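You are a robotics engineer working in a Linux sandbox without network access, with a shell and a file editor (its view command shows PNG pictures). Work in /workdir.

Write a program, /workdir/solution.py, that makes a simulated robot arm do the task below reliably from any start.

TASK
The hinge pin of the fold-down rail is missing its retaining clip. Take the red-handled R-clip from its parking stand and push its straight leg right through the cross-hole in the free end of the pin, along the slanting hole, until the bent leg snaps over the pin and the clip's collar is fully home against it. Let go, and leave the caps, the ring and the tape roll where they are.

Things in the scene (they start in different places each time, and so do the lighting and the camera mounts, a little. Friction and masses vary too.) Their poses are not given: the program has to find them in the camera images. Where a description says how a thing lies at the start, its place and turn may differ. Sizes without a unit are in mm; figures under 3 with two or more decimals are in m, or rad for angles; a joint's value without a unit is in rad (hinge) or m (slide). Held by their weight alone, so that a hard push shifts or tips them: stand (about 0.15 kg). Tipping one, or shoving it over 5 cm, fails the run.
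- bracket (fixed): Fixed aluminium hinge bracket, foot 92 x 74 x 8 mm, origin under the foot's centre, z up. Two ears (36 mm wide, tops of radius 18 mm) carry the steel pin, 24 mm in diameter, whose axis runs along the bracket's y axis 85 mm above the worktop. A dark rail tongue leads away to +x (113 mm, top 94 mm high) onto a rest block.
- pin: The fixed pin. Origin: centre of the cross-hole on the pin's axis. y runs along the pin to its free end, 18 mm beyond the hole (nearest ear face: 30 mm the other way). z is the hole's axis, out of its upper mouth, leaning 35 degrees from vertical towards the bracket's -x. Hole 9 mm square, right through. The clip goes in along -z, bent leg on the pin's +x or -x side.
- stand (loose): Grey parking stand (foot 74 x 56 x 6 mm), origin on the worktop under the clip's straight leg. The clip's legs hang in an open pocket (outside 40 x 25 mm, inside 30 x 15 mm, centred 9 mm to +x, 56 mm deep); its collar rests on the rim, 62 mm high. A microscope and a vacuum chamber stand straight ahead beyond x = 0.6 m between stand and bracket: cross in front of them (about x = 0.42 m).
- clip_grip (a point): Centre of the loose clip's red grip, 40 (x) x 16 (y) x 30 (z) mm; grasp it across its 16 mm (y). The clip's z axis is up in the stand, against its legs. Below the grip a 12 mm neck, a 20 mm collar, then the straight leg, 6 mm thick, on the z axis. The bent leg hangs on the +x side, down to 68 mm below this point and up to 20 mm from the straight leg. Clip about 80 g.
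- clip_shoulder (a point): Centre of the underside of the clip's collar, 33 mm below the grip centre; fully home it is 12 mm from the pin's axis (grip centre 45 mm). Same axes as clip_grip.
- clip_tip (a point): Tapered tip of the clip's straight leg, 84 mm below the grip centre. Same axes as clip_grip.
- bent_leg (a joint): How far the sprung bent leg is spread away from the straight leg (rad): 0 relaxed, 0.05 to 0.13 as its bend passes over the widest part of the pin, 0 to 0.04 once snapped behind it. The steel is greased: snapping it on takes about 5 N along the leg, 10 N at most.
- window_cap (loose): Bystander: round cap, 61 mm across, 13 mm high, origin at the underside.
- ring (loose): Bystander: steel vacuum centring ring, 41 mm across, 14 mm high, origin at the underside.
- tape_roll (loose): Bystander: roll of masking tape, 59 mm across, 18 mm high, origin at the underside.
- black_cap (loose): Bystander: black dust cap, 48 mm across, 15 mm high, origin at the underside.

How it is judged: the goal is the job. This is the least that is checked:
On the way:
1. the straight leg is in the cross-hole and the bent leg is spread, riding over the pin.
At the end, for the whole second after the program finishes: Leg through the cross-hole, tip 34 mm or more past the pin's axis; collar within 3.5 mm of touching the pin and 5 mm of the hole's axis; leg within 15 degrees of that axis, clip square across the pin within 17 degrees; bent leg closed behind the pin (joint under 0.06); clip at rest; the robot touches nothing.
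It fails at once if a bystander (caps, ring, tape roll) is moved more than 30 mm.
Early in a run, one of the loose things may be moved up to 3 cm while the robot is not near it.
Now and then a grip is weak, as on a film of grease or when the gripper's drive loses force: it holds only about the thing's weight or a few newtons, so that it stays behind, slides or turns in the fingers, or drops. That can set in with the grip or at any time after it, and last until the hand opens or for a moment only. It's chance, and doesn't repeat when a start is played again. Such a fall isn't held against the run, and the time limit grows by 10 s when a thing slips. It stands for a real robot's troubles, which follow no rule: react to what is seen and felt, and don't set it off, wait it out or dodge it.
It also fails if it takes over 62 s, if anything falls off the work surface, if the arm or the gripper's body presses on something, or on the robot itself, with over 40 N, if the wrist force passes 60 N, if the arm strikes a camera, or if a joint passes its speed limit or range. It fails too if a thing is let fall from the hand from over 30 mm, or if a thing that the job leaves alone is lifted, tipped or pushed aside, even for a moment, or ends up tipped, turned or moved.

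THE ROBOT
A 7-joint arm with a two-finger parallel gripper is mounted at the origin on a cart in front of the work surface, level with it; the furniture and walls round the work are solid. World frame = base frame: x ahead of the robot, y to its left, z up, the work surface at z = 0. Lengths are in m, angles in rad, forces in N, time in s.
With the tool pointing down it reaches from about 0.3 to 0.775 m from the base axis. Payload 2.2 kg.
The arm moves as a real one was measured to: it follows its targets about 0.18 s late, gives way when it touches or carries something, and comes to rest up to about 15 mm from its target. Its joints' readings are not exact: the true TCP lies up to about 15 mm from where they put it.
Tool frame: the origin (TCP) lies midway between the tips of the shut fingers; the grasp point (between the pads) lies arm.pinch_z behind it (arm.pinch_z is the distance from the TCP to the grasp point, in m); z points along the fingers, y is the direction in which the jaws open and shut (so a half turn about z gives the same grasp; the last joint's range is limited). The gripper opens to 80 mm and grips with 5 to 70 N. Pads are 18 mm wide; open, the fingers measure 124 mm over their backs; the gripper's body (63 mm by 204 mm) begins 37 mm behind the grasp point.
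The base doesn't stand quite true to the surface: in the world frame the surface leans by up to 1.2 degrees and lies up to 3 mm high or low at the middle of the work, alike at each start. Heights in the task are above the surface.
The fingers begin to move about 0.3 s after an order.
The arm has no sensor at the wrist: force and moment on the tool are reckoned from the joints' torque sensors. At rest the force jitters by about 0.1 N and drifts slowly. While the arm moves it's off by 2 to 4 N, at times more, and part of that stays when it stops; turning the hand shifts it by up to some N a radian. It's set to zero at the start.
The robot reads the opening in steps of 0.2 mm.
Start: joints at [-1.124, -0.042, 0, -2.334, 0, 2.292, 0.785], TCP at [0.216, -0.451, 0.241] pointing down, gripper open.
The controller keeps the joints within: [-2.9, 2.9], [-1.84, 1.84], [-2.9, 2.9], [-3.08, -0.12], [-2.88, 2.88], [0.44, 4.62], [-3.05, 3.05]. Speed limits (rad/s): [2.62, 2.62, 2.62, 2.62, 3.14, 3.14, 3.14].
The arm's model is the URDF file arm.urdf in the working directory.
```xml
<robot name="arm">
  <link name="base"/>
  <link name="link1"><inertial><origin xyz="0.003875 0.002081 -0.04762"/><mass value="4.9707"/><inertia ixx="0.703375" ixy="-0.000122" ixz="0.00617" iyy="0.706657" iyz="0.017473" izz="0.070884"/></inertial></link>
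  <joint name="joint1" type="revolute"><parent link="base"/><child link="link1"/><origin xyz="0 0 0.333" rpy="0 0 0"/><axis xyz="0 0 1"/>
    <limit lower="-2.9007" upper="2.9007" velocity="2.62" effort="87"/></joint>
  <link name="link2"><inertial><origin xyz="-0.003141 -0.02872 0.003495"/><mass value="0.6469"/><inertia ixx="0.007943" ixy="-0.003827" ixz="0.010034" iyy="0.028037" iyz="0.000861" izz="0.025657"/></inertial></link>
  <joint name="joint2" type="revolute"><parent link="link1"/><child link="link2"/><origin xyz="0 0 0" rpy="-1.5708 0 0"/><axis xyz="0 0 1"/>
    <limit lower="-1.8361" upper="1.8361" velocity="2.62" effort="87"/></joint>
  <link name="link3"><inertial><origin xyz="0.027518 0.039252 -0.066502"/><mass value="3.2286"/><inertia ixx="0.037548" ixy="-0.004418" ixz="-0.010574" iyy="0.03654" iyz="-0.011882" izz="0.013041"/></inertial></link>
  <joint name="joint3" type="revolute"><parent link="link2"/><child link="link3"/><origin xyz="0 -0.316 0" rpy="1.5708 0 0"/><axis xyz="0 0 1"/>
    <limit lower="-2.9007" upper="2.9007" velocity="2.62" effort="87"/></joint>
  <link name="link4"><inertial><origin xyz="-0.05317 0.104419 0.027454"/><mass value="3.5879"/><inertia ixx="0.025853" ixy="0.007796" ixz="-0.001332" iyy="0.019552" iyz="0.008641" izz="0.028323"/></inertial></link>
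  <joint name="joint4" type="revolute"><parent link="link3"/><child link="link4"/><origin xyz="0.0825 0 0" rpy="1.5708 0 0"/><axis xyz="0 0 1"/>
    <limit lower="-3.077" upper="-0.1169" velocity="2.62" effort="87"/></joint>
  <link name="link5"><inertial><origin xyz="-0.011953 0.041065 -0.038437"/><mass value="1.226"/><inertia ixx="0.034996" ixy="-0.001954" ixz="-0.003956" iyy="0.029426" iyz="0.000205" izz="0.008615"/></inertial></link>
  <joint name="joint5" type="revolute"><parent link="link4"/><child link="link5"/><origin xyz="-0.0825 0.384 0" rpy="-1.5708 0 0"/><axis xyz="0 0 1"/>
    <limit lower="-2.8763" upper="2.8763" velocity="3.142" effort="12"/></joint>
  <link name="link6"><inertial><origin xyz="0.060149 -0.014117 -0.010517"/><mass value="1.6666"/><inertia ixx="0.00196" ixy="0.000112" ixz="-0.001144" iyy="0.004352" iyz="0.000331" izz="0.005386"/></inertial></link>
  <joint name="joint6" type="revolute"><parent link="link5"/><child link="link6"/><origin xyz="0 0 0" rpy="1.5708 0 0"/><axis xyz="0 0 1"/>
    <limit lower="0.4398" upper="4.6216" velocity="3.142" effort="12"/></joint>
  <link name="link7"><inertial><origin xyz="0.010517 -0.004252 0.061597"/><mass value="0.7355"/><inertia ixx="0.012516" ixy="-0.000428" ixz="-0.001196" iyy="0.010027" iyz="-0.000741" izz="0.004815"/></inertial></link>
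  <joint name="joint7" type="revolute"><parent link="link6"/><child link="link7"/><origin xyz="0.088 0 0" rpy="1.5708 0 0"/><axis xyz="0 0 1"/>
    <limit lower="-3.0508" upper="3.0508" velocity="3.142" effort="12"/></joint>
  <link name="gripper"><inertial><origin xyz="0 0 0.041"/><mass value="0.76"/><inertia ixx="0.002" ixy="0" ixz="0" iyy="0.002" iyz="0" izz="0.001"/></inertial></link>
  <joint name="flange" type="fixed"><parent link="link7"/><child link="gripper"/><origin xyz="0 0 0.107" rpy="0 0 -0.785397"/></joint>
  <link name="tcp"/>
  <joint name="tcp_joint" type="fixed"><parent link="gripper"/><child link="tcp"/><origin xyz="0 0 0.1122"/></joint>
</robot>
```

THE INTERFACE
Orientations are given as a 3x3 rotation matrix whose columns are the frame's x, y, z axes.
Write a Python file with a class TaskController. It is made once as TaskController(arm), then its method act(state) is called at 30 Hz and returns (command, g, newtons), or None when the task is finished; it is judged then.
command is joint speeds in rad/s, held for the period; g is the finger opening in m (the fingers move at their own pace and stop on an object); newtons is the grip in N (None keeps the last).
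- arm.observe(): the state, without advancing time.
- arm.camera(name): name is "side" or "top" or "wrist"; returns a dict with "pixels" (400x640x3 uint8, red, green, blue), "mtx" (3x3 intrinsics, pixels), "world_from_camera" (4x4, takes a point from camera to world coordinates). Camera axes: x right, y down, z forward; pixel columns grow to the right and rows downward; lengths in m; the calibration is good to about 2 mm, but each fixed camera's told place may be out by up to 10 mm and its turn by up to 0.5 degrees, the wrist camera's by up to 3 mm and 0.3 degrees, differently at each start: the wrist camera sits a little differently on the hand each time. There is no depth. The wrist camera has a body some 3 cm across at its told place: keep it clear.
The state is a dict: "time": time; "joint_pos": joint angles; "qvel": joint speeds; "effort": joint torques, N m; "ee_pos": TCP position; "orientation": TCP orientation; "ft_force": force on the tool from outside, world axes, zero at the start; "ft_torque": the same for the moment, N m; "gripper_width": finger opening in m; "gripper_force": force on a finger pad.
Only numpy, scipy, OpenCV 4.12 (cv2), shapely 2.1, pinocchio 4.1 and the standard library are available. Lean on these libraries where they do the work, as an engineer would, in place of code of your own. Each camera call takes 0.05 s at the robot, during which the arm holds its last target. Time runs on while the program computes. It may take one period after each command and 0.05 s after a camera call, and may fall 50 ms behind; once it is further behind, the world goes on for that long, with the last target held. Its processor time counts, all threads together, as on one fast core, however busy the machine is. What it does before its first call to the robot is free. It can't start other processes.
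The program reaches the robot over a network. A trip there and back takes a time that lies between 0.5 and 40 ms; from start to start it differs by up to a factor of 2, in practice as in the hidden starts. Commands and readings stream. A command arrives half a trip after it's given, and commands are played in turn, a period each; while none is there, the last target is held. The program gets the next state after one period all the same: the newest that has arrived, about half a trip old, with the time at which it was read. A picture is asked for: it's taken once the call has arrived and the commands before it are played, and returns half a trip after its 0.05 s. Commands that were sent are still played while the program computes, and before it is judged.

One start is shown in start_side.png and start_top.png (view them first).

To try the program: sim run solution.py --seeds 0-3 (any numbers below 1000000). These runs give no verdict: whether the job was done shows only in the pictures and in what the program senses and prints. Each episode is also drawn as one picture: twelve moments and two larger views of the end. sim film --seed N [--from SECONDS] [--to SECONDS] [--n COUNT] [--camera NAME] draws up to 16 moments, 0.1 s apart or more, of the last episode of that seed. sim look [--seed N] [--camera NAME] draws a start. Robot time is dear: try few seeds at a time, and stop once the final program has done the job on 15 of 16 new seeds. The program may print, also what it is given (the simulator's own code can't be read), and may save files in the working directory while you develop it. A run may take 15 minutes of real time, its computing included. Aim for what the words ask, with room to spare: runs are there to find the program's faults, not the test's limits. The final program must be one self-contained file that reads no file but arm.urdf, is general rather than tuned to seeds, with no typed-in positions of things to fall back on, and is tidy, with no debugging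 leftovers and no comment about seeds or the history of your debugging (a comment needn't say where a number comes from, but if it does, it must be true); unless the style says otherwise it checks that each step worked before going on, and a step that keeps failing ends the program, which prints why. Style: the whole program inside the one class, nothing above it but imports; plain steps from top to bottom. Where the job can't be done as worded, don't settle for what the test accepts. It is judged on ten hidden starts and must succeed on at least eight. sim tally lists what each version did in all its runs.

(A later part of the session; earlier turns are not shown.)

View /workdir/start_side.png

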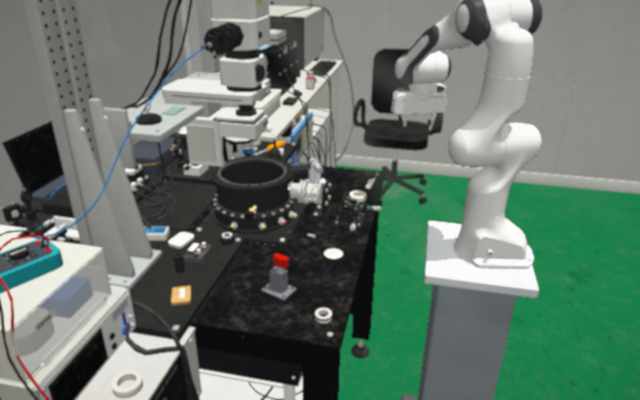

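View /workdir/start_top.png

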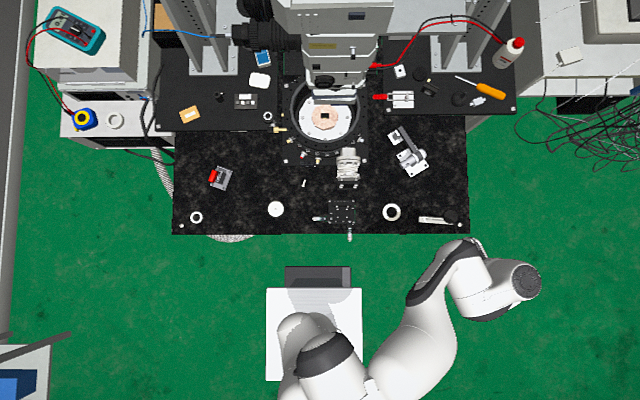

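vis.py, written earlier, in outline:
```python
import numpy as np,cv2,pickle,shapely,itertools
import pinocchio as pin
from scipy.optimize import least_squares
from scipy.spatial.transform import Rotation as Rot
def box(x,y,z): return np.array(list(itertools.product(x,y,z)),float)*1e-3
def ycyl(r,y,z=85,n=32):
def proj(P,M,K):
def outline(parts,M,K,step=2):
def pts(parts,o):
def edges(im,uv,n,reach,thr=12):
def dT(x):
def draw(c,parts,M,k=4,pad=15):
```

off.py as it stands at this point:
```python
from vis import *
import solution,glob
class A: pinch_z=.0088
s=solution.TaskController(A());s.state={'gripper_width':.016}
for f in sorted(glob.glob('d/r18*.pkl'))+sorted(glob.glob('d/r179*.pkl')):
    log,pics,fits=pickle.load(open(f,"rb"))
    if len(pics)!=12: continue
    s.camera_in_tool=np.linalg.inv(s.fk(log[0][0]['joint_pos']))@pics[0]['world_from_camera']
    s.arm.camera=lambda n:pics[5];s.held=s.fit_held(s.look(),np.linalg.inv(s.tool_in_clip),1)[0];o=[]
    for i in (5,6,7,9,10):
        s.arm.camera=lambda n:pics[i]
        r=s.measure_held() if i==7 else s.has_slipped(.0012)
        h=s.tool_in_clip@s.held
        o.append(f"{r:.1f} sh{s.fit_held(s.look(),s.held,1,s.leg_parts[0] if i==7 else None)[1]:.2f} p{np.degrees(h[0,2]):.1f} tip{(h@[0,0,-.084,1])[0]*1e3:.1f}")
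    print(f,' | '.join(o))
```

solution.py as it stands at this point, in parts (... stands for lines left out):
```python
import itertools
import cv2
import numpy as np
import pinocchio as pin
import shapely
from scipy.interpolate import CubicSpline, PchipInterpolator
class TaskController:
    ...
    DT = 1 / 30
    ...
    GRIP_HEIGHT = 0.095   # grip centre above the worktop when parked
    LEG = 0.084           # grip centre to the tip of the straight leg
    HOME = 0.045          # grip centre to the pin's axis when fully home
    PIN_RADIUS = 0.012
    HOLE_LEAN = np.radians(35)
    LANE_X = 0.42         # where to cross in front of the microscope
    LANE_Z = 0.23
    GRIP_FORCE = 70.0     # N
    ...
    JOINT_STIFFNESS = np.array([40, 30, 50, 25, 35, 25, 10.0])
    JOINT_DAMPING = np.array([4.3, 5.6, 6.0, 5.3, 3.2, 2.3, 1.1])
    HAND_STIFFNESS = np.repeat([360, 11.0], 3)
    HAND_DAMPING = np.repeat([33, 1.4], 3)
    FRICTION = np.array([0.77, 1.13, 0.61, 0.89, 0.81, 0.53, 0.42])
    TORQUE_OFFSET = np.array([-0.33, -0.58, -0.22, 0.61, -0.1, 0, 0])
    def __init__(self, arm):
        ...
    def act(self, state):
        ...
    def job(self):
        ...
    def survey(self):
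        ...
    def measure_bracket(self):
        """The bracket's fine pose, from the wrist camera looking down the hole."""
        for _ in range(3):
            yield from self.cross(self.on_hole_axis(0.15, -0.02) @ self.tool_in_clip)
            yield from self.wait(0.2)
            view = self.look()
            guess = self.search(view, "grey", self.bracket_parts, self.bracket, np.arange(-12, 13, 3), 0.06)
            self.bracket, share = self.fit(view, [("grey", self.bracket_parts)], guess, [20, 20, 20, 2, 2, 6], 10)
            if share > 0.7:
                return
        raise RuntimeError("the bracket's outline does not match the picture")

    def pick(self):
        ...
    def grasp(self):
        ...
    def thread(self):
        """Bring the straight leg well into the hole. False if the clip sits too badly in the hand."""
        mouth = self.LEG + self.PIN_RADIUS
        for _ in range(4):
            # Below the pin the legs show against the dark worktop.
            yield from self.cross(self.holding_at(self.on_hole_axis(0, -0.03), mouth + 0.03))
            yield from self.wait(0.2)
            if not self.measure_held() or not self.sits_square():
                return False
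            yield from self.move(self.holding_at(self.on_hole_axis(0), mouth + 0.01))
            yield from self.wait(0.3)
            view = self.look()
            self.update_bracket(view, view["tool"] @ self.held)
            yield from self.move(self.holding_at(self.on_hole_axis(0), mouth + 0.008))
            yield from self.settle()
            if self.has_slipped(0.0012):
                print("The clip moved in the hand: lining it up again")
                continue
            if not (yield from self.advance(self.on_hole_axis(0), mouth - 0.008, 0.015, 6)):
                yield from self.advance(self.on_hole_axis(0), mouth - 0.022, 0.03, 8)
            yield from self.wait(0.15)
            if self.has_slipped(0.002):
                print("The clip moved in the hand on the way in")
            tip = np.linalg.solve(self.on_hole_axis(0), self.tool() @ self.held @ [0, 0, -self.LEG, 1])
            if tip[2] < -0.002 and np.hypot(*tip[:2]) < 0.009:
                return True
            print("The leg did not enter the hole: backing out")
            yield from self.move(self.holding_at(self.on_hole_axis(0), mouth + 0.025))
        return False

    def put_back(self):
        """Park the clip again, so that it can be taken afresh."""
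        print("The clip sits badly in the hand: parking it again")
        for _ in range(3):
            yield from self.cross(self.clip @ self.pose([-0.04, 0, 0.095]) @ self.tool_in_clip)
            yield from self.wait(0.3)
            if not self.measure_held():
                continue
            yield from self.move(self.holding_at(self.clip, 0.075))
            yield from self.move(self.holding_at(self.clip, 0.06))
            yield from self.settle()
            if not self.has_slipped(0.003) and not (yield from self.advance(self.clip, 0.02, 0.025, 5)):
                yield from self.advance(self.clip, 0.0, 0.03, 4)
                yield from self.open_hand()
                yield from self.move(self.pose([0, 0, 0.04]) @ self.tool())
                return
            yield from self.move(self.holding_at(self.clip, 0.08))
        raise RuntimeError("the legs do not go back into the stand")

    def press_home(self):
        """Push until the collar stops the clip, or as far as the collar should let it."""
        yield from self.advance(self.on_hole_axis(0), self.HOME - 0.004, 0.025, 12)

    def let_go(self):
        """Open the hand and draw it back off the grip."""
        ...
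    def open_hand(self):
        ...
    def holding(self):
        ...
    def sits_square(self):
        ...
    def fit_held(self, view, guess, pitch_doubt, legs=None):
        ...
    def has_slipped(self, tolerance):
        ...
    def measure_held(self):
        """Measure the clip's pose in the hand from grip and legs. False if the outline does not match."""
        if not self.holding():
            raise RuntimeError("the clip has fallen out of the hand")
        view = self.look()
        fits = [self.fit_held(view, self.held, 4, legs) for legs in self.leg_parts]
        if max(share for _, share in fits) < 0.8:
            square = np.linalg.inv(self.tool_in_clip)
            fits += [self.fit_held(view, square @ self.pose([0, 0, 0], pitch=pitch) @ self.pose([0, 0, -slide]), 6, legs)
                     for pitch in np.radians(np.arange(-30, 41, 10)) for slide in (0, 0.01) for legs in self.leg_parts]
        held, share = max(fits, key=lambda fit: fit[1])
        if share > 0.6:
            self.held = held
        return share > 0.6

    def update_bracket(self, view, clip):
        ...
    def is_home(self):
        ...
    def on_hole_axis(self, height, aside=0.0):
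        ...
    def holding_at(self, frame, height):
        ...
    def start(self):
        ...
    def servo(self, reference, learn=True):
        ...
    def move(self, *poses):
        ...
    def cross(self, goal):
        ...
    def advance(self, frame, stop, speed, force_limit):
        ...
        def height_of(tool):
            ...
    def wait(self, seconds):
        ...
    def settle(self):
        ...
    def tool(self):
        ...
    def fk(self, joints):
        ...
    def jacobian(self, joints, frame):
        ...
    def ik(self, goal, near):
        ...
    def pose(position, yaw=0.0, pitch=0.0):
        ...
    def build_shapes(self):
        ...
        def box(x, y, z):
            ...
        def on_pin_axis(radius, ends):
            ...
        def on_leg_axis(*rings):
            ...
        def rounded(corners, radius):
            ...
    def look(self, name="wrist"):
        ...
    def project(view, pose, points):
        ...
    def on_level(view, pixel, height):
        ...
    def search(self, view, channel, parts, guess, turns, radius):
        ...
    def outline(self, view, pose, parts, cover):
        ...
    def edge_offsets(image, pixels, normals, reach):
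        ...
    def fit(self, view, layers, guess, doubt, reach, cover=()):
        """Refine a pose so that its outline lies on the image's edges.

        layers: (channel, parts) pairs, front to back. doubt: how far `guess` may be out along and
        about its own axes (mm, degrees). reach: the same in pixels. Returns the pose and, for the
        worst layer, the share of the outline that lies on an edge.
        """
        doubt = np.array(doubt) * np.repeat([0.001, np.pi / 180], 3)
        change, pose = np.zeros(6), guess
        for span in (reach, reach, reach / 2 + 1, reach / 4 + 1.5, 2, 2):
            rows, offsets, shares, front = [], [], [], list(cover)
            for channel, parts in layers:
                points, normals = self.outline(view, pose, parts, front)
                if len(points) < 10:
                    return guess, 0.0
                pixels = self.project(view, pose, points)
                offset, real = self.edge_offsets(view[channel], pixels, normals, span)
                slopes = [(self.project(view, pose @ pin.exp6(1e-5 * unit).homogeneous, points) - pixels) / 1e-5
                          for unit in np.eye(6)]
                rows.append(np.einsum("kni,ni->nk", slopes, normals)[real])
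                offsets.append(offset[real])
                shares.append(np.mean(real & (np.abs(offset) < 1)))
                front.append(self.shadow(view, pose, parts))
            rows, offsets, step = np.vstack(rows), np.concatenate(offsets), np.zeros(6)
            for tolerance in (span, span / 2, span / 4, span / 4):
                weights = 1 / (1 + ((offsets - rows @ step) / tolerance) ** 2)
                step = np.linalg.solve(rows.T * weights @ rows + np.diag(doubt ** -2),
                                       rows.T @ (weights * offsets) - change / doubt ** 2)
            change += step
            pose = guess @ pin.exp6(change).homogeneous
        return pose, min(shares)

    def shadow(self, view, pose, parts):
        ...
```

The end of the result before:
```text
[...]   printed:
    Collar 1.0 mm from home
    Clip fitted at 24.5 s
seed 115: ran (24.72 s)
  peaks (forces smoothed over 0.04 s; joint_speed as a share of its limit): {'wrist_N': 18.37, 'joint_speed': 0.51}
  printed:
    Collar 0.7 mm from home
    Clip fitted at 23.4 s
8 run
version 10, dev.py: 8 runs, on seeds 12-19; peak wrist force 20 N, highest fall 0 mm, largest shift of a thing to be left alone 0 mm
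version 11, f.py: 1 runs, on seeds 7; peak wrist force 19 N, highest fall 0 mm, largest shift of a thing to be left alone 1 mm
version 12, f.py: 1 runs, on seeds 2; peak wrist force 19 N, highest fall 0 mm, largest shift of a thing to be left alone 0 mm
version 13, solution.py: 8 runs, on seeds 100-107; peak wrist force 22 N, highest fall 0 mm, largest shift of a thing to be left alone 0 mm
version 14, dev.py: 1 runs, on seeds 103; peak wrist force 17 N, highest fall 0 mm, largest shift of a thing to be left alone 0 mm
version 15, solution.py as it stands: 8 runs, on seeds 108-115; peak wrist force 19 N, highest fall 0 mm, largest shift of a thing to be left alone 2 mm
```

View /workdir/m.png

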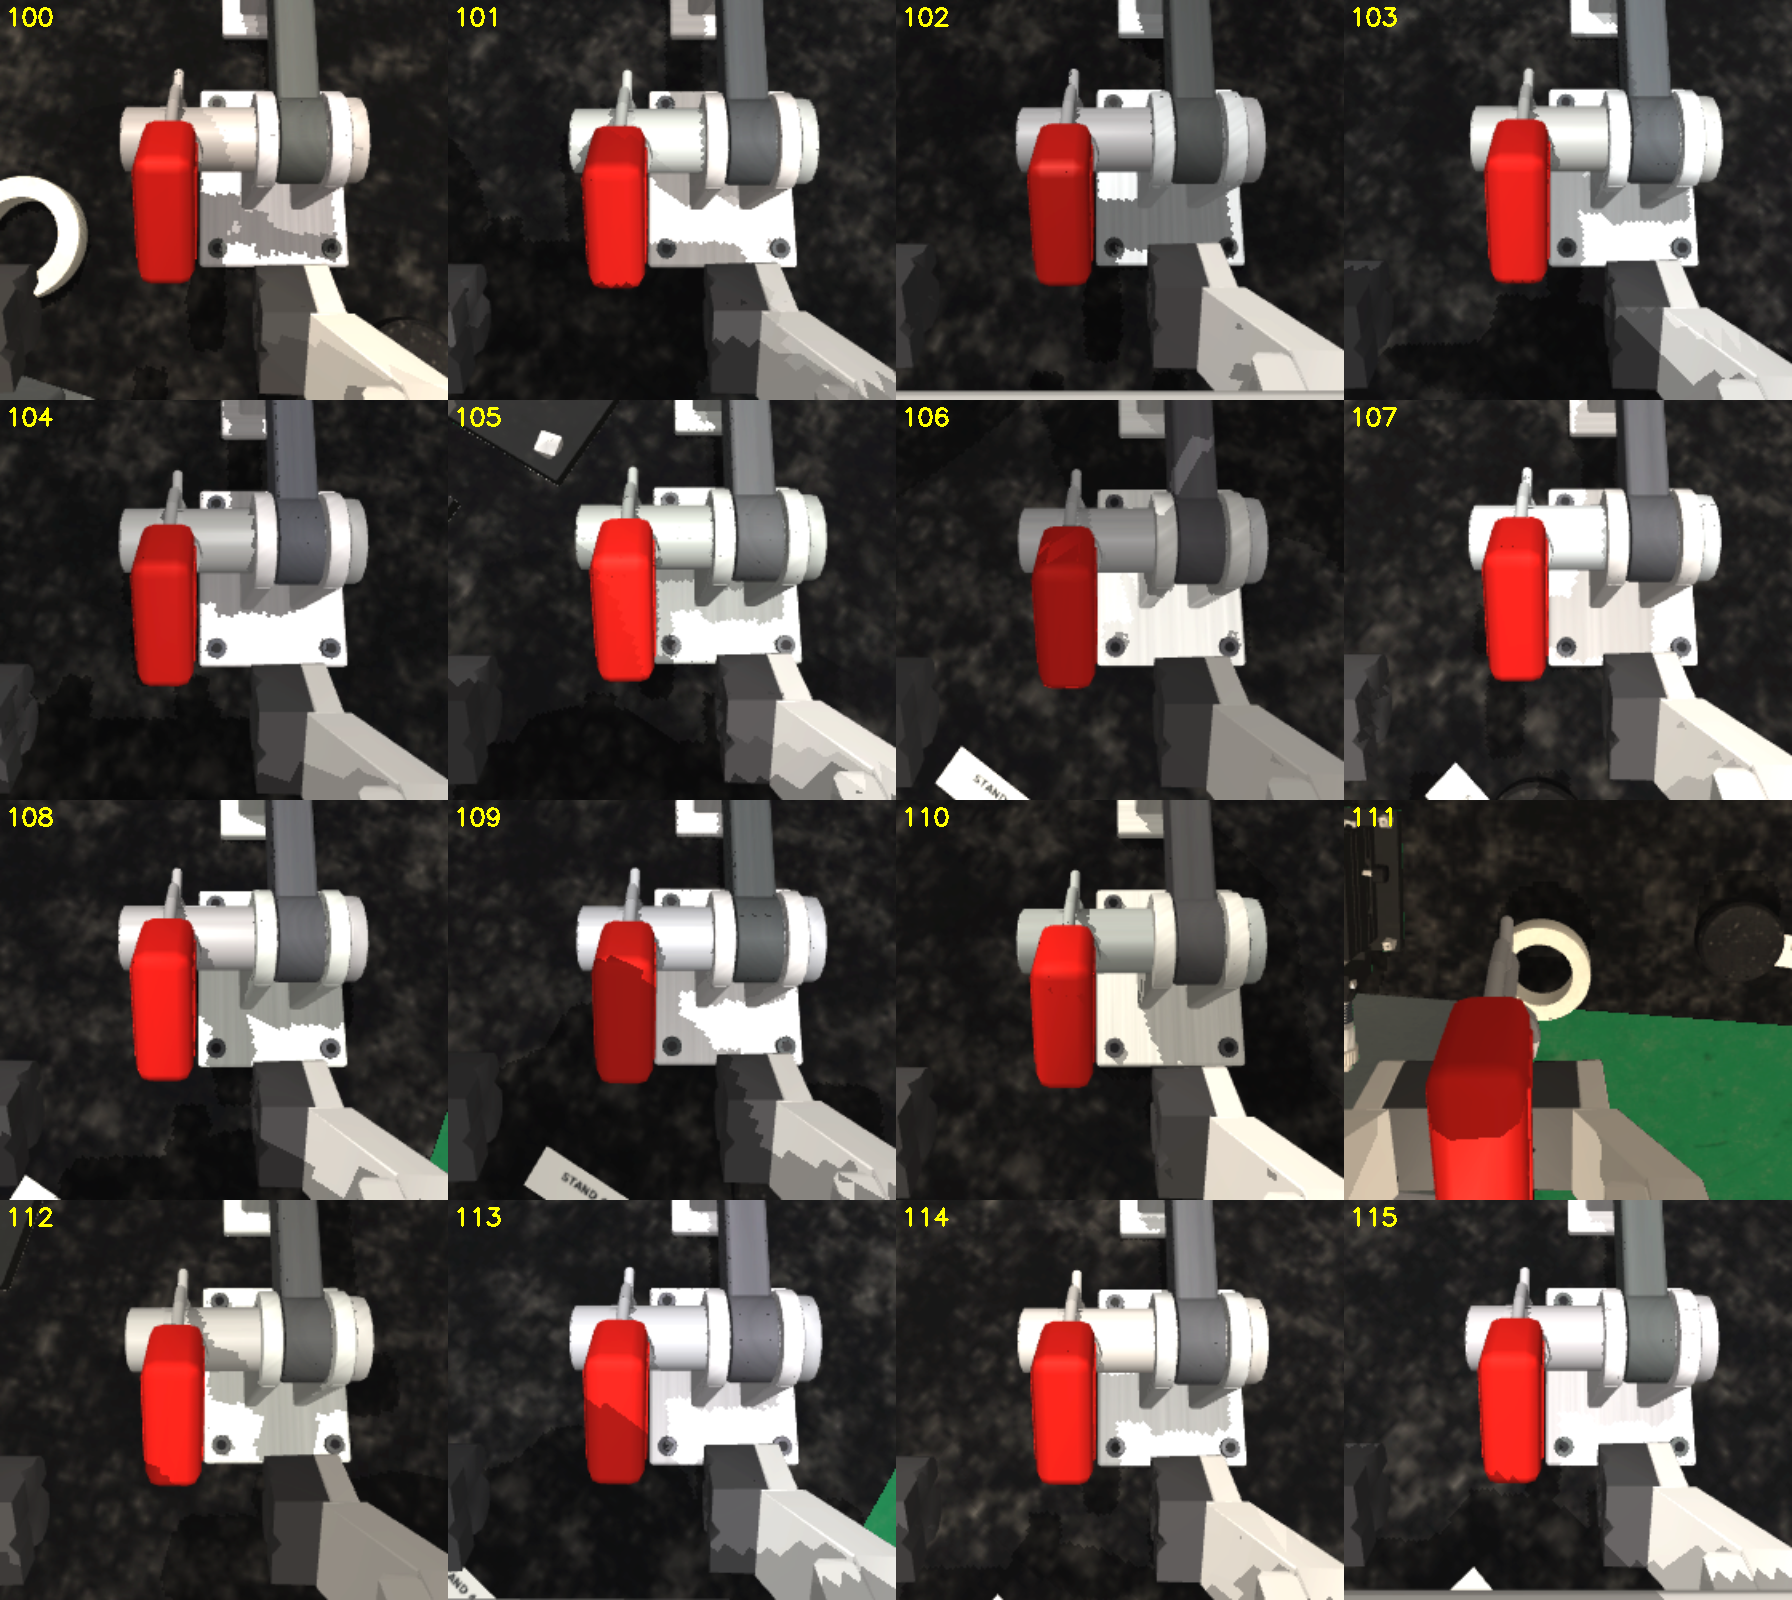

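```bash
cd /workdir; cp dev.py f.py; cat >> f.py <<'E'
_D=TaskController
class TaskController(_D):
    def put_back(s):
        raise RuntimeError('probe')
        yield
E
sim run f.py --seeds 111; f=$(ls -t d/r*|head -1); python3 - <<E
from vis import *
log,pics,fits=pickle.load(open('$f','rb'));c=pics[7]
i,layers,g,p,sh=max([x for x in fits if x[0]==7],key=lambda x:x[4])
tile([cv2.resize(c['pixels'][...,::-1],None,fx=1.5,fy=1.5),draw(c,[q for l in layers for q in l[1]],np.linalg.inv(c['world_from_camera'])@p,5,25),cv2.resize(c['pixels'][170:300,250:350,::-1],None,fx=7,fy=7,interpolation=2)],3)
print(c['pixels'][225,285:320].min(1),c['pixels'][200,285:320].min(1))
E
```

View /workdir/m.png

```text
seed 111: ran (18.02 s, 0.23 s of it while the program computed)
  peaks (forces smoothed over 0.04 s; joint_speed as a share of its limit): {'wrist_N': 5.14, 'joint_speed': 0.51}
  printed:
    16.4 held False [-0.8  0.1 -1. ] [ 0.  -0.7 -0. ] pic7
    Stopped at 16.4 s: probe
    shares 0.90 0.99 1.00 1.00 1.00 0.43 0.49 0.05 0.05 0.14 0.08 0.10 0.11 0.03 0.12 0.43 0.47 0.43 0.35 0.45 0.49 0.43 0.48 0.56 | weak frames 0
    d/r1980560.pkl
seed 111 drawn, picture: /workdir/pics/film_47_111.png
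1 run
[ 66  66  83 111 126 133 139 144 148 152 152 150 142 131 135 137 141 143 144 145 137 111  83  84  85  86  87 136 235 254 254 254 254 254 253] [248 254 254 254 254 254 254 254 254 254 246 133 144 154 162 165 166 173 235 253 243 202 209 242 254 254 254 254 254 254 253 222 106  88 110]
```

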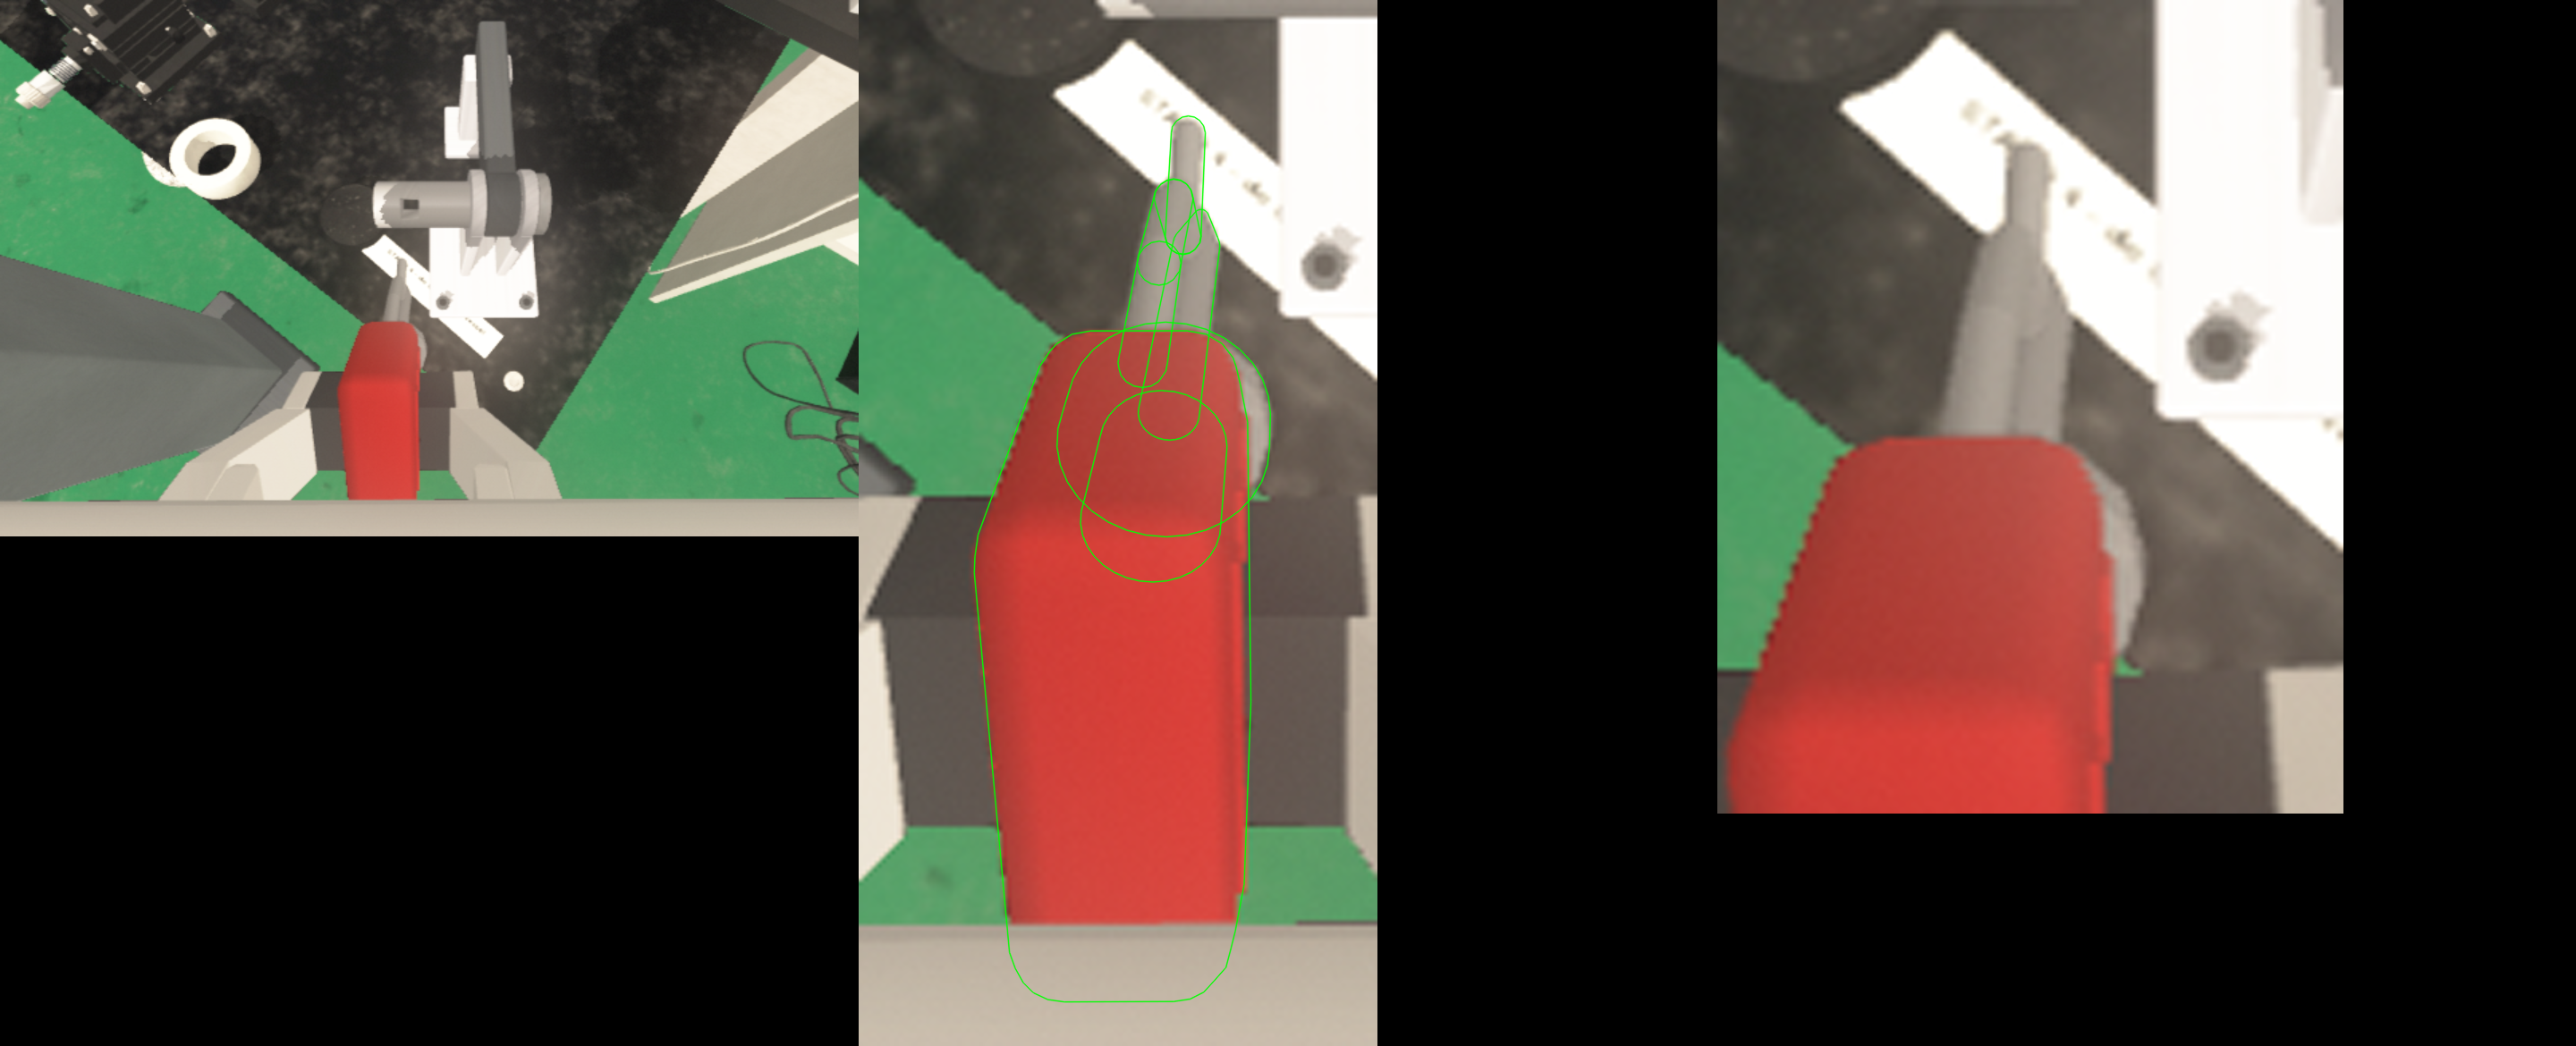

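```bash
cd /workdir; python3 - <<'E'
s=open('solution.py').read()
def rep(a,b):
    global s
    assert a in s,a
    s=s.replace(a,b)
rep('''            # Below the pin the legs show against the dark worktop.
            yield from self.cross(self.holding_at(self.on_hole_axis(0, -0.03), mouth + 0.03))
            yield from self.wait(0.2)
            if not self.measure_held() or not self.sits_square():
                return False
''','''            beside_pin = [self.holding_at(self.on_hole_axis(0) @ self.pose(offset), mouth + 0.03)
                          for offset in ([-0.03, 0, 0], [0.035, 0.01, 0], [0, 0.045, 0])]
            if not (yield from self.inspect(beside_pin)) or not self.sits_square():
                return False
''')
rep('''        for _ in range(3):
            yield from self.cross(self.clip @ self.pose([-0.04, 0, 0.095]) @ self.tool_in_clip)
            yield from self.wait(0.3)
            if not self.measure_held():
                continue
''','''        beside_stand = [self.clip @ self.pose([x, y, 0.095]) @ self.tool_in_clip
                        for x, y in ((-0.04, 0), (0, 0.05), (0, -0.05))]
        for _ in range(3):
            if not (yield from self.inspect(beside_stand)):
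                raise RuntimeError("cannot make out how the clip sits in the hand")
''')
rep('''    def press_home(self):''','''    def inspect(self, places):
        """Measure the clip in the hand at the first of `places` where its legs stand out from the backdrop.

        If they do nowhere, the last measurement stands as long as the grip has not moved since.
        """
        for place in places:
            yield from self.cross(place)
            yield from self.wait(0.2)
            if self.measure_held():
                return True
        return not self.has_slipped(0.002)

    def press_home(self):''')
rep('''        if share > 0.6:
            self.held = held
        return share > 0.6''','''        if share > 0.7:
            self.held = held
        return share > 0.7''')
rep("if max(share for _, share in fits) < 0.8:","if max(share for _, share in fits) < 0.75:")
rep('''                if len(points) < 10:
                    return guess, 0.0
''','''                if len(points) < 10 and rows:   # hidden behind the layer in front
                    continue
                if len(points) < 10:
                    return guess, 0.0
''')
open('solution.py','w').write(s)
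E
cat > off2.py <<'E'
from vis import *
import solution,glob
class A: pinch_z=.0088
s=solution.TaskController(A());s.state={'gripper_width':.016}
for f in sorted(glob.glob('d/r*.pkl')):
    log,pics,fits=pickle.load(open(f,'rb'));s.camera_in_tool=np.linalg.inv(s.fk(log[0][0]['joint_pos']))@pics[0]['world_from_camera']
    for i in sorted({x[0] for x in fits if len(x[1])==2}):
        s.held=np.linalg.inv(s.tool_in_clip);s.arm.camera=lambda n:pics[i];r=s.measure_held();h=s.tool_in_clip@s.held
        v=s.look();sq=np.linalg.inv(s.tool_in_clip)
        wrong=[x[1] for x in [s.fit_held(v,sq@s.pose([0,0,0],pitch=p)@s.pose([0,0,-d]),6,l) for p in np.radians([20,30,40]) for d in (0,.01) for l in s.leg_parts] if np.linalg.norm((x[0]-s.held)@[0,0,-.084,1])>.004]
        print(f,i,r,f"p{np.degrees(h[0,2]):.1f}",(h@[0,0,-.084,1])[:3]*1e3,'best wrong',round(max(wrong,default=0),2))
E
python3 off2.py
```

```text
d/r1785810.pkl 7 True p-1.5 [  0.733   0.571 -84.673] best wrong 0.43
d/r1785831.pkl 7 True p-1.8 [  1.258   0.467 -84.502] best wrong 0.55
d/r1785845.pkl 7 True p-1.3 [  0.623   2.82  -85.013] best wrong 0.4
d/r1798430.pkl 7 True p-1.7 [  0.685   0.19  -85.338] best wrong 0.47
d/r1798520.pkl 7 True p-2.1 [  0.971   0.28  -86.027] best wrong 0.44
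d/r1798524.pkl 7 True p-2.0 [  0.721   0.889 -85.238] best wrong 0.44
d/r1798907.pkl 7 True p-1.6 [  0.851   1.695 -85.58 ] best wrong 0.46
d/r1803302.pkl 7 True p-1.7 [  1.298  -0.556 -85.024] best wrong 0.48
d/r1803371.pkl 7 True p-1.7 [  1.066   1.619 -84.467] best wrong 0.55
d/r1803687.pkl 7 True p-1.8 [  0.808   0.28  -85.072] best wrong 0.42
d/r1803881.pkl 7 True p-1.5 [  0.802   2.668 -85.846] best wrong 0.41
d/r1828625.pkl 11 True p-1.4 [ -0.072   0.742 -85.199] best wrong 0.44
d/r1828625.pkl 15 True p-1.3 [ -0.072   0.748 -85.095] best wrong 0.44
d/r1842396.pkl 7 True p18.9 [-33.315   0.408 -78.782] best wrong 0.98
d/r1842396.pkl 8 True p18.2 [-32.486   0.346 -79.608] best wrong 1.0
d/r1842396.pkl 14 True p-1.9 [  0.689  -0.09  -87.018] best wrong 0.5
d/r1851043.pkl 7 True p-11.7 [ 17.835  -0.283 -90.613] best wrong 0.57
d/r1864416.pkl 7 True p-1.8 [  1.108   0.883 -85.439] best wrong 0.53
d/r1864598.pkl 7 True p-1.5 [  0.93    0.189 -85.276] best wrong 0.44
d/r1864833.pkl 7 True p-1.8 [  0.867  -0.167 -85.026] best wrong 0.44
d/r1865733.pkl 7 True p-1.7 [  0.963   3.529 -85.038] best wrong 0.5
d/r1870990.pkl 7 True p-1.6 [  0.597   1.387 -85.19 ] best wrong 0.52
d/r1871592.pkl 7 True p-1.3 [  0.719   1.303 -84.966] best wrong 0.4
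d/r1872707.pkl 7 True p-1.6 [  0.46    2.306 -84.718] best wrong 0.43
d/r1873446.pkl 11 True p-1.3 [  0.276   0.707 -84.717] best wrong 0.42
d/r1900509.pkl 7 True p22.2 [-39.502   1.215 -79.636] best wrong 0.97
d/r1900509.pkl 8 True p23.3 [-41.889   1.867 -80.554] best wrong 0.97
d/r1900509.pkl 14 True p-1.4 [  0.774   1.836 -85.654] best wrong 0.46
d/r1908541.pkl 7 True p1.8 [ -1.449   0.035 -83.675] best wrong 0.4
d/r1935513.pkl 7 True p-1.7 [  1.273  -0.45  -84.599] best wrong 0.43
d/r1980560.pkl 7 False p0.0 [  0.   0. -84.] best wrong 0.45
```

```bash
cd /workdir; python3 - <<'E'
s=open('solution.py').read()
s=s.replace('''                if len(points) < 10 and rows:   # hidden behind the layer in front
                    continue
''','')
open('solution.py','w').write(s)
E
python3 off2.py | grep -E "p[0-9]|False"; cat solution.py dev_tail.txt > dev.py; sim run dev.py --seeds 111
cat dev.py > f.py; cat >> f.py <<'E'
_D=TaskController
class TaskController(_D):
    def measure_held(s):
        k=s.held;super().measure_held();s.held=k;return False
E
sim run f.py --seeds 1
cat solution.py dev_tail.txt fault.txt > f.py; echo "F={'turn':(-20,.003)}" >> f.py; sim run f.py --seeds 9; sim tally | tail -4
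```

```text
d/r1842396.pkl 7 True p23.4 [-38.217  -0.048 -74.502] best wrong 0.0
d/r1842396.pkl 8 True p23.4 [-37.993  -0.238 -74.358] best wrong 0.0
d/r1900509.pkl 7 True p23.4 [-42.242   2.091 -81.027] best wrong 0.0
d/r1900509.pkl 8 True p23.3 [-41.889   1.867 -80.554] best wrong 0.0
d/r1908541.pkl 7 True p1.8 [ -1.449   0.035 -83.675] best wrong 0.25
d/r1980560.pkl 7 False p0.0 [  0.   0. -84.] best wrong 0.0
seed 111: ran (28.37 s, 0.54 s of it while the program computed)
  peaks (forces smoothed over 0.04 s; joint_speed as a share of its limit): {'wrist_N': 17.16, 'joint_speed': 0.51}
  printed:
    16.4 held False [-0.8  0.1 -1. ] [ 0.  -0.7 -0. ] pic7
    17.9 held False [-0.8  0.1 -1. ] [ 0.  -0.7 -0. ] pic8
    19.3 held True [-1.1  0.3 -1.4] [ 0.2 -1.3 -0. ] pic9
    Collar 1.6 mm from home
    Clip fitted at 27.0 s
    shares 0.90 0.99 1.00 1.00 1.00 0.43 0.49 0.05 0.05 0.14 0.08 0.10 0.11 0.03 0.12 0.43 0.47 0.43 0.35 0.45 0.49 0.43 0.48 0.56 | weak frames 0
    d/r1999100.pkl
seed 111 drawn, picture: /workdir/pics/film_48_111.png
1 run
seed 1: ran (28.36 s, 0.22 s of it while the program computed)
  peaks (forces smoothed over 0.04 s; joint_speed as a share of its limit): {'wrist_N': 19.63, 'joint_speed': 0.51}
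  printed:
    16.5 held True [-1.7  2.8 -1.2] [-0. -2. -0.] pic7
    17.7 held True [-1.5  2.7 -1. ] [-0.  -2.1  0. ] pic8
    19.1 held True [-1.7  2.8 -1.2] [-0.  -1.9  0. ] pic9
    Collar 1.4 mm from home
    Clip fitted at 27.0 s
    shares 0.94 1.00 1.00 1.00 1.00 0.96 0.14 0.68 0.17 0.43 0.19 0.18 0.18 0.68 0.21 0.19 0.19 0.70 0.17 0.17 0.09 0.68 0.02 0.68 | weak frames 345
    d/r2010820.pkl
seed 1 drawn, picture: /workdir/pics/film_49_1.png
1 run
seed 9: ran (47.48 s)
  peaks (forces smoothed over 0.04 s; joint_speed as a share of its limit): {'wrist_N': 19.2, 'joint_speed': 0.5}
  printed:
    17.6 held True [-4.5 -0.5 -1.8] [ 0.1 18.8 -0.1] pic7
    The clip sits badly in the hand: parking it again
    21.7 held True [-4.7 -0.5 -2.2] [ 0.  18.9 -0.1] pic8
    38.4 held True [-1.8 -0.3 -1.2] [ 0.3 -1.6 -0.2] pic14
    Collar 0.6 mm from home
    Clip fitted at 46.1 s
    shares 0.95 1.00 1.00 0.97 0.94 0.96 0.51 1.00 0.00 1.00 0.98 1.00 0.99 0.99 0.96 0.18 0.92 1.00 1.00 0.87 0.99 0.99 0.98 | weak frames 0
    d/r2022852.pkl
seed 9 drawn, picture: /workdir/pics/film_50_9.png
1 run
version 17, dev.py: 1 runs, on seeds 111; peak wrist force 17 N, highest fall 0 mm, largest shift of a thing to be left alone 0 mm
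version 18, f.py: 1 runs, on seeds 1; peak wrist force 20 N, highest fall 0 mm, largest shift of a thing to be left alone 0 mm
version 19, f.py: 1 runs, on seeds 9; peak wrist force 19 N, highest fall 0 mm, largest shift of a thing to be left alone 1 mm
The program as it stands hasn't run.
```

```bash
cd /workdir; sim run solution.py --seeds 200-207 | grep -v -e drawn -e printed
```

```text
seed 200: ran (24.99 s)
  peaks (forces smoothed over 0.04 s; joint_speed as a share of its limit): {'wrist_N': 20.06, 'joint_speed': 0.48}
    Collar 0.8 mm from home
    Clip fitted at 23.6 s
seed 201: ran (25.25 s)
  peaks (forces smoothed over 0.04 s; joint_speed as a share of its limit): {'wrist_N': 18.79, 'joint_speed': 0.51}
    Collar 0.9 mm from home
    Clip fitted at 23.9 s
seed 202: ran (25.42 s)
  peaks (forces smoothed over 0.04 s; joint_speed as a share of its limit): {'wrist_N': 18.94, 'joint_speed': 0.5}
    Collar 1.0 mm from home
    Clip fitted at 24.1 s
seed 203: ran (24.98 s)
  peaks (forces smoothed over 0.04 s; joint_speed as a share of its limit): {'wrist_N': 18.38, 'joint_speed': 0.48}
    Collar 1.2 mm from home
    Clip fitted at 23.6 s
seed 204: ran (24.25 s)
  peaks (forces smoothed over 0.04 s; joint_speed as a share of its limit): {'wrist_N': 19.14, 'joint_speed': 0.47}
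    Collar 0.8 mm from home
    Clip fitted at 22.9 s
seed 205: ran (32.56 s)
  peaks (forces smoothed over 0.04 s; joint_speed as a share of its limit): {'wrist_N': 19.73, 'joint_speed': 0.48}
    The grip is weak: taking the clip again
    Collar 0.8 mm from home
    Clip fitted at 31.2 s
seed 206: ran (25.02 s)
  peaks (forces smoothed over 0.04 s; joint_speed as a share of its limit): {'wrist_N': 17.73, 'joint_speed': 0.49}
    Collar 1.1 mm from home
    Clip fitted at 23.7 s
seed 207: ran (25.88 s)
  peaks (forces smoothed over 0.04 s; joint_speed as a share of its limit): {'wrist_N': 18.79, 'joint_speed': 0.49}
    Collar 1.0 mm from home
    Clip fitted at 24.5 s
8 run
```

```bash
cd /workdir; sim run solution.py --seeds 208-215 | grep -v -e drawn -e printed; sim tally | tail -2; python3 - <<'E'
import cv2,glob,numpy as np
ims=[]
for s in range(200,216):
    f=sorted(glob.glob(f'pics/film_*_{s}.png'))[0];im=cv2.imread(f);c=im[675:1125,0:600][150:400,170:450].astype(float)
    c=cv2.resize(np.clip(c*1.3,0,255).astype(np.uint8),None,fx=1.4,fy=1.4);cv2.putText(c,str(s),(5,25),0,.8,(0,255,255),2);ims.append(c)
cv2.imwrite('m.png',np.vstack([np.hstack(ims[i:i+4]) for i in range(0,16,4)]))
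E
sed -n '275,$p' solution.py | grep -n '#'; wc -l solution.py
```

View /workdir/m.png

```text
seed 208: ran (25.32 s)
  peaks (forces smoothed over 0.04 s; joint_speed as a share of its limit): {'wrist_N': 19.86, 'joint_speed': 0.5}
    Collar 1.1 mm from home
    Clip fitted at 24.0 s
seed 209: ran (24.98 s)
  peaks (forces smoothed over 0.04 s; joint_speed as a share of its limit): {'wrist_N': 17.58, 'joint_speed': 0.46}
    Collar 1.0 mm from home
    Clip fitted at 23.6 s
seed 210: ran (24.89 s)
  peaks (forces smoothed over 0.04 s; joint_speed as a share of its limit): {'wrist_N': 17.57, 'joint_speed': 0.5}
    Collar 1.4 mm from home
    Clip fitted at 23.5 s
seed 211: ran (25.76 s)
  peaks (forces smoothed over 0.04 s; joint_speed as a share of its limit): {'wrist_N': 18.24, 'joint_speed': 0.5}
    Collar 1.1 mm from home
    Clip fitted at 24.4 s
seed 212: ran (24.88 s)
  peaks (forces smoothed over 0.04 s; joint_speed as a share of its limit): {'wrist_N': 19.46, 'joint_speed': 0.5}
    Collar 0.6 mm from home
    Clip fitted at 23.5 s
seed 213: ran (26.16 s)
  peaks (forces smoothed over 0.04 s; joint_speed as a share of its limit): {'wrist_N': 19.75, 'joint_speed': 0.49}
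    Collar 1.3 mm from home
    Clip fitted at 24.8 s
seed 214: ran (26.82 s)
  peaks (forces smoothed over 0.04 s; joint_speed as a share of its limit): {'wrist_N': 18.53, 'joint_speed': 0.51}
    Collar 1.0 mm from home
    Clip fitted at 25.5 s
seed 215: ran (25.59 s)
  peaks (forces smoothed over 0.04 s; joint_speed as a share of its limit): {'wrist_N': 17.98, 'joint_speed': 0.49}
    Collar 1.0 mm from home
    Clip fitted at 24.2 s
8 run
version 19, f.py: 1 runs, on seeds 9; peak wrist force 19 N, highest fall 0 mm, largest shift of a thing to be left alone 1 mm
version 20, solution.py as it stands: 16 runs, on seeds 200-215; peak wrist force 20 N, highest fall 0 mm, largest shift of a thing to be left alone 0 mm
36:    # ---------------------------------------------------------------- motion
153:    # ---------------------------------------------------------------- vision
174:            box((-46, 46), (-37, 37), (0, 8)),                                       # foot
175:            np.vstack([on_pin_axis(18, (-16, 16)), box((-18, 18), (-16, 16), [8])]),  # ears
176:            on_pin_axis(12, (16, 64)),                                               # pin
177:            on_pin_axis(16, (-23, -16)),                                             # its head
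178:            box((0, 112.7), (-7.8, 7.8), [94]),                                      # top of the rail
179:            box((90.5, 110), (-15, 15), (8, 72)),                                    # rest block
180:            box((79.5, 121.5), (-25, 25), (0, 8)))]                                  # its foot
182:        self.grip_parts = [np.vstack([body, box((-13.5, 13.5), (-8.6, 8.6), (-9, 9))]) / 1000]   # with its ribs
183:        self.near_finger = [box((-11, 11), (5, 30), (-22, 1)) / 1000]                # on the camera's side, tool frame
185:        steel = [rounded(bends[i:i + 2], 2) for i in range(4)]                       # bent leg
186:        steel += [on_leg_axis((3, -33), (3, -74), (1, -84)),                         # straight leg
187:                  on_leg_axis((10, -27), (10, -33)),                                 # collar
188:                  on_leg_axis((6, -15), (6, -27))]                                   # neck
256:        free = np.all((pixels > 3) & (pixels < [636, 345]), axis=1)   # lower rows show the gripper's body
582 solution.py
```

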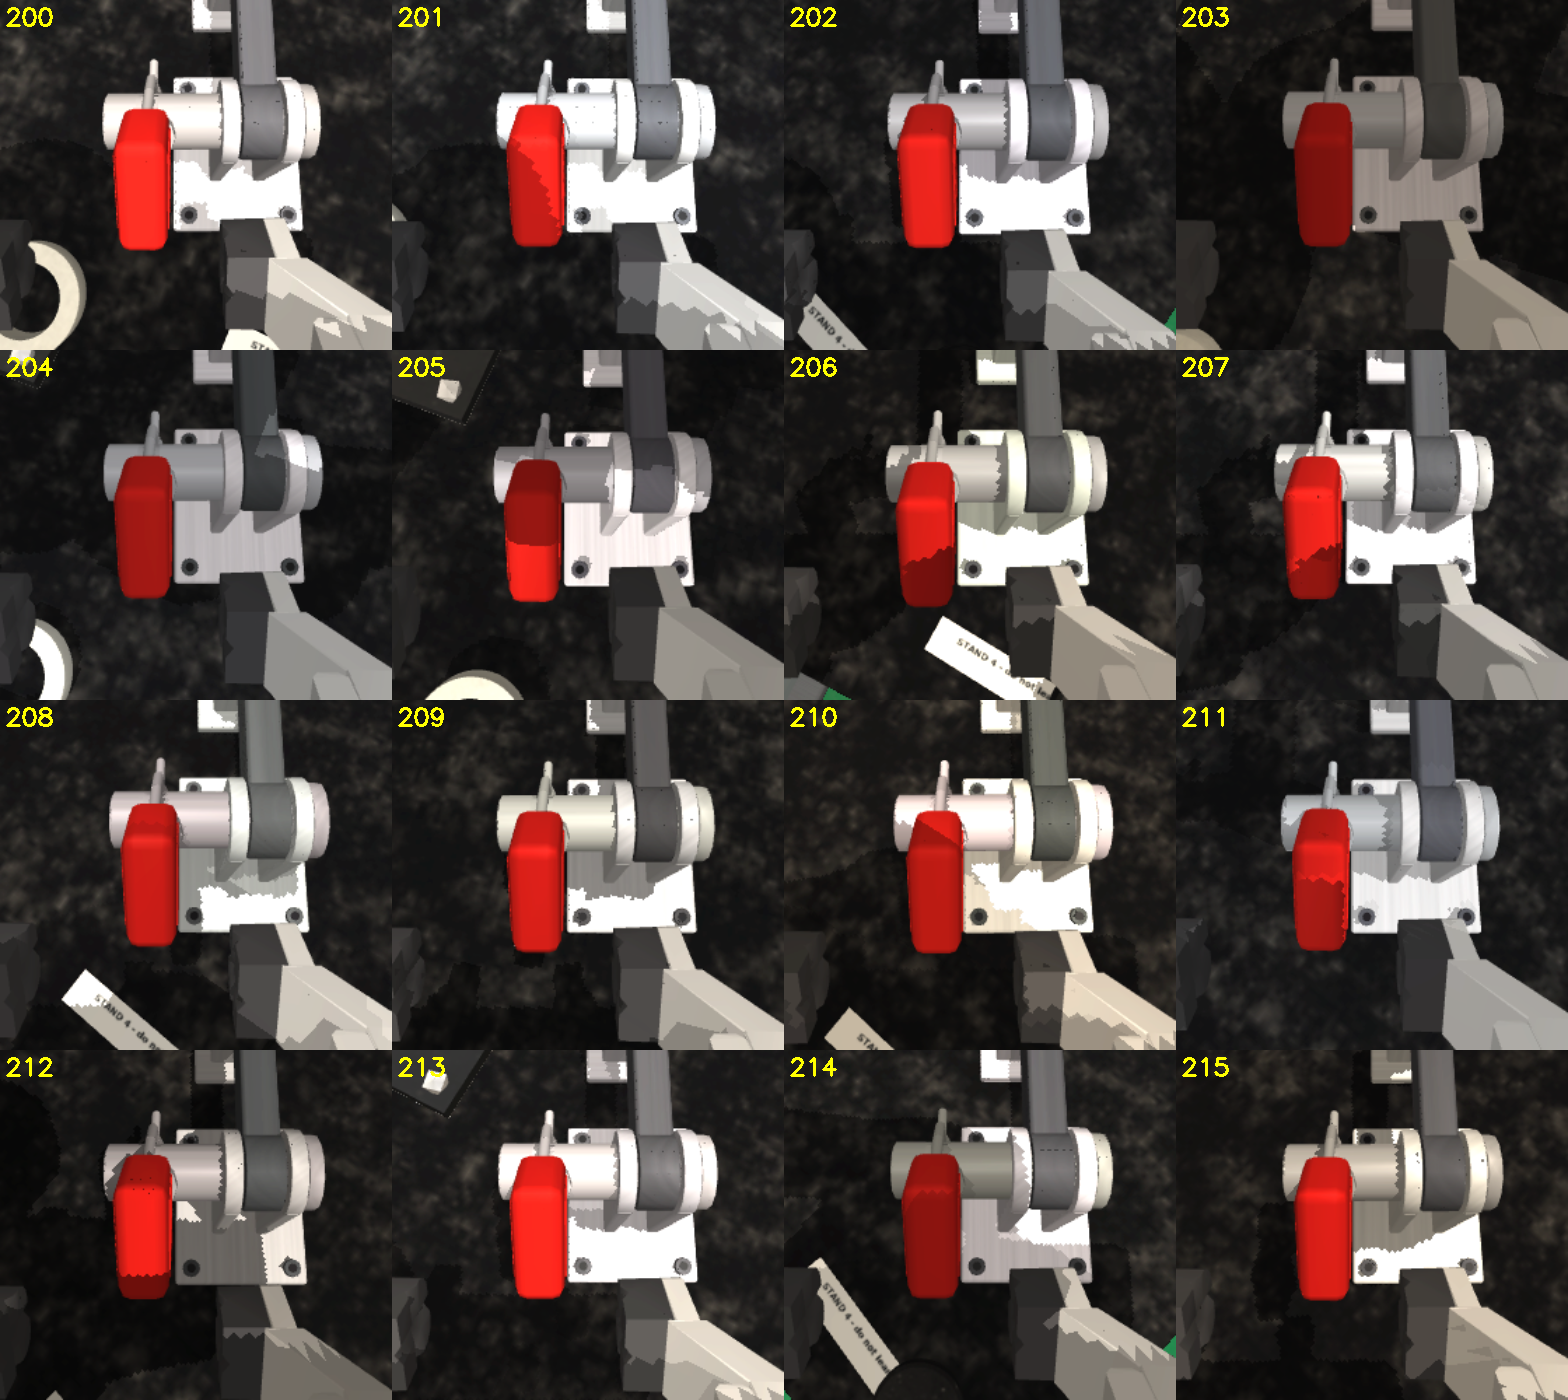

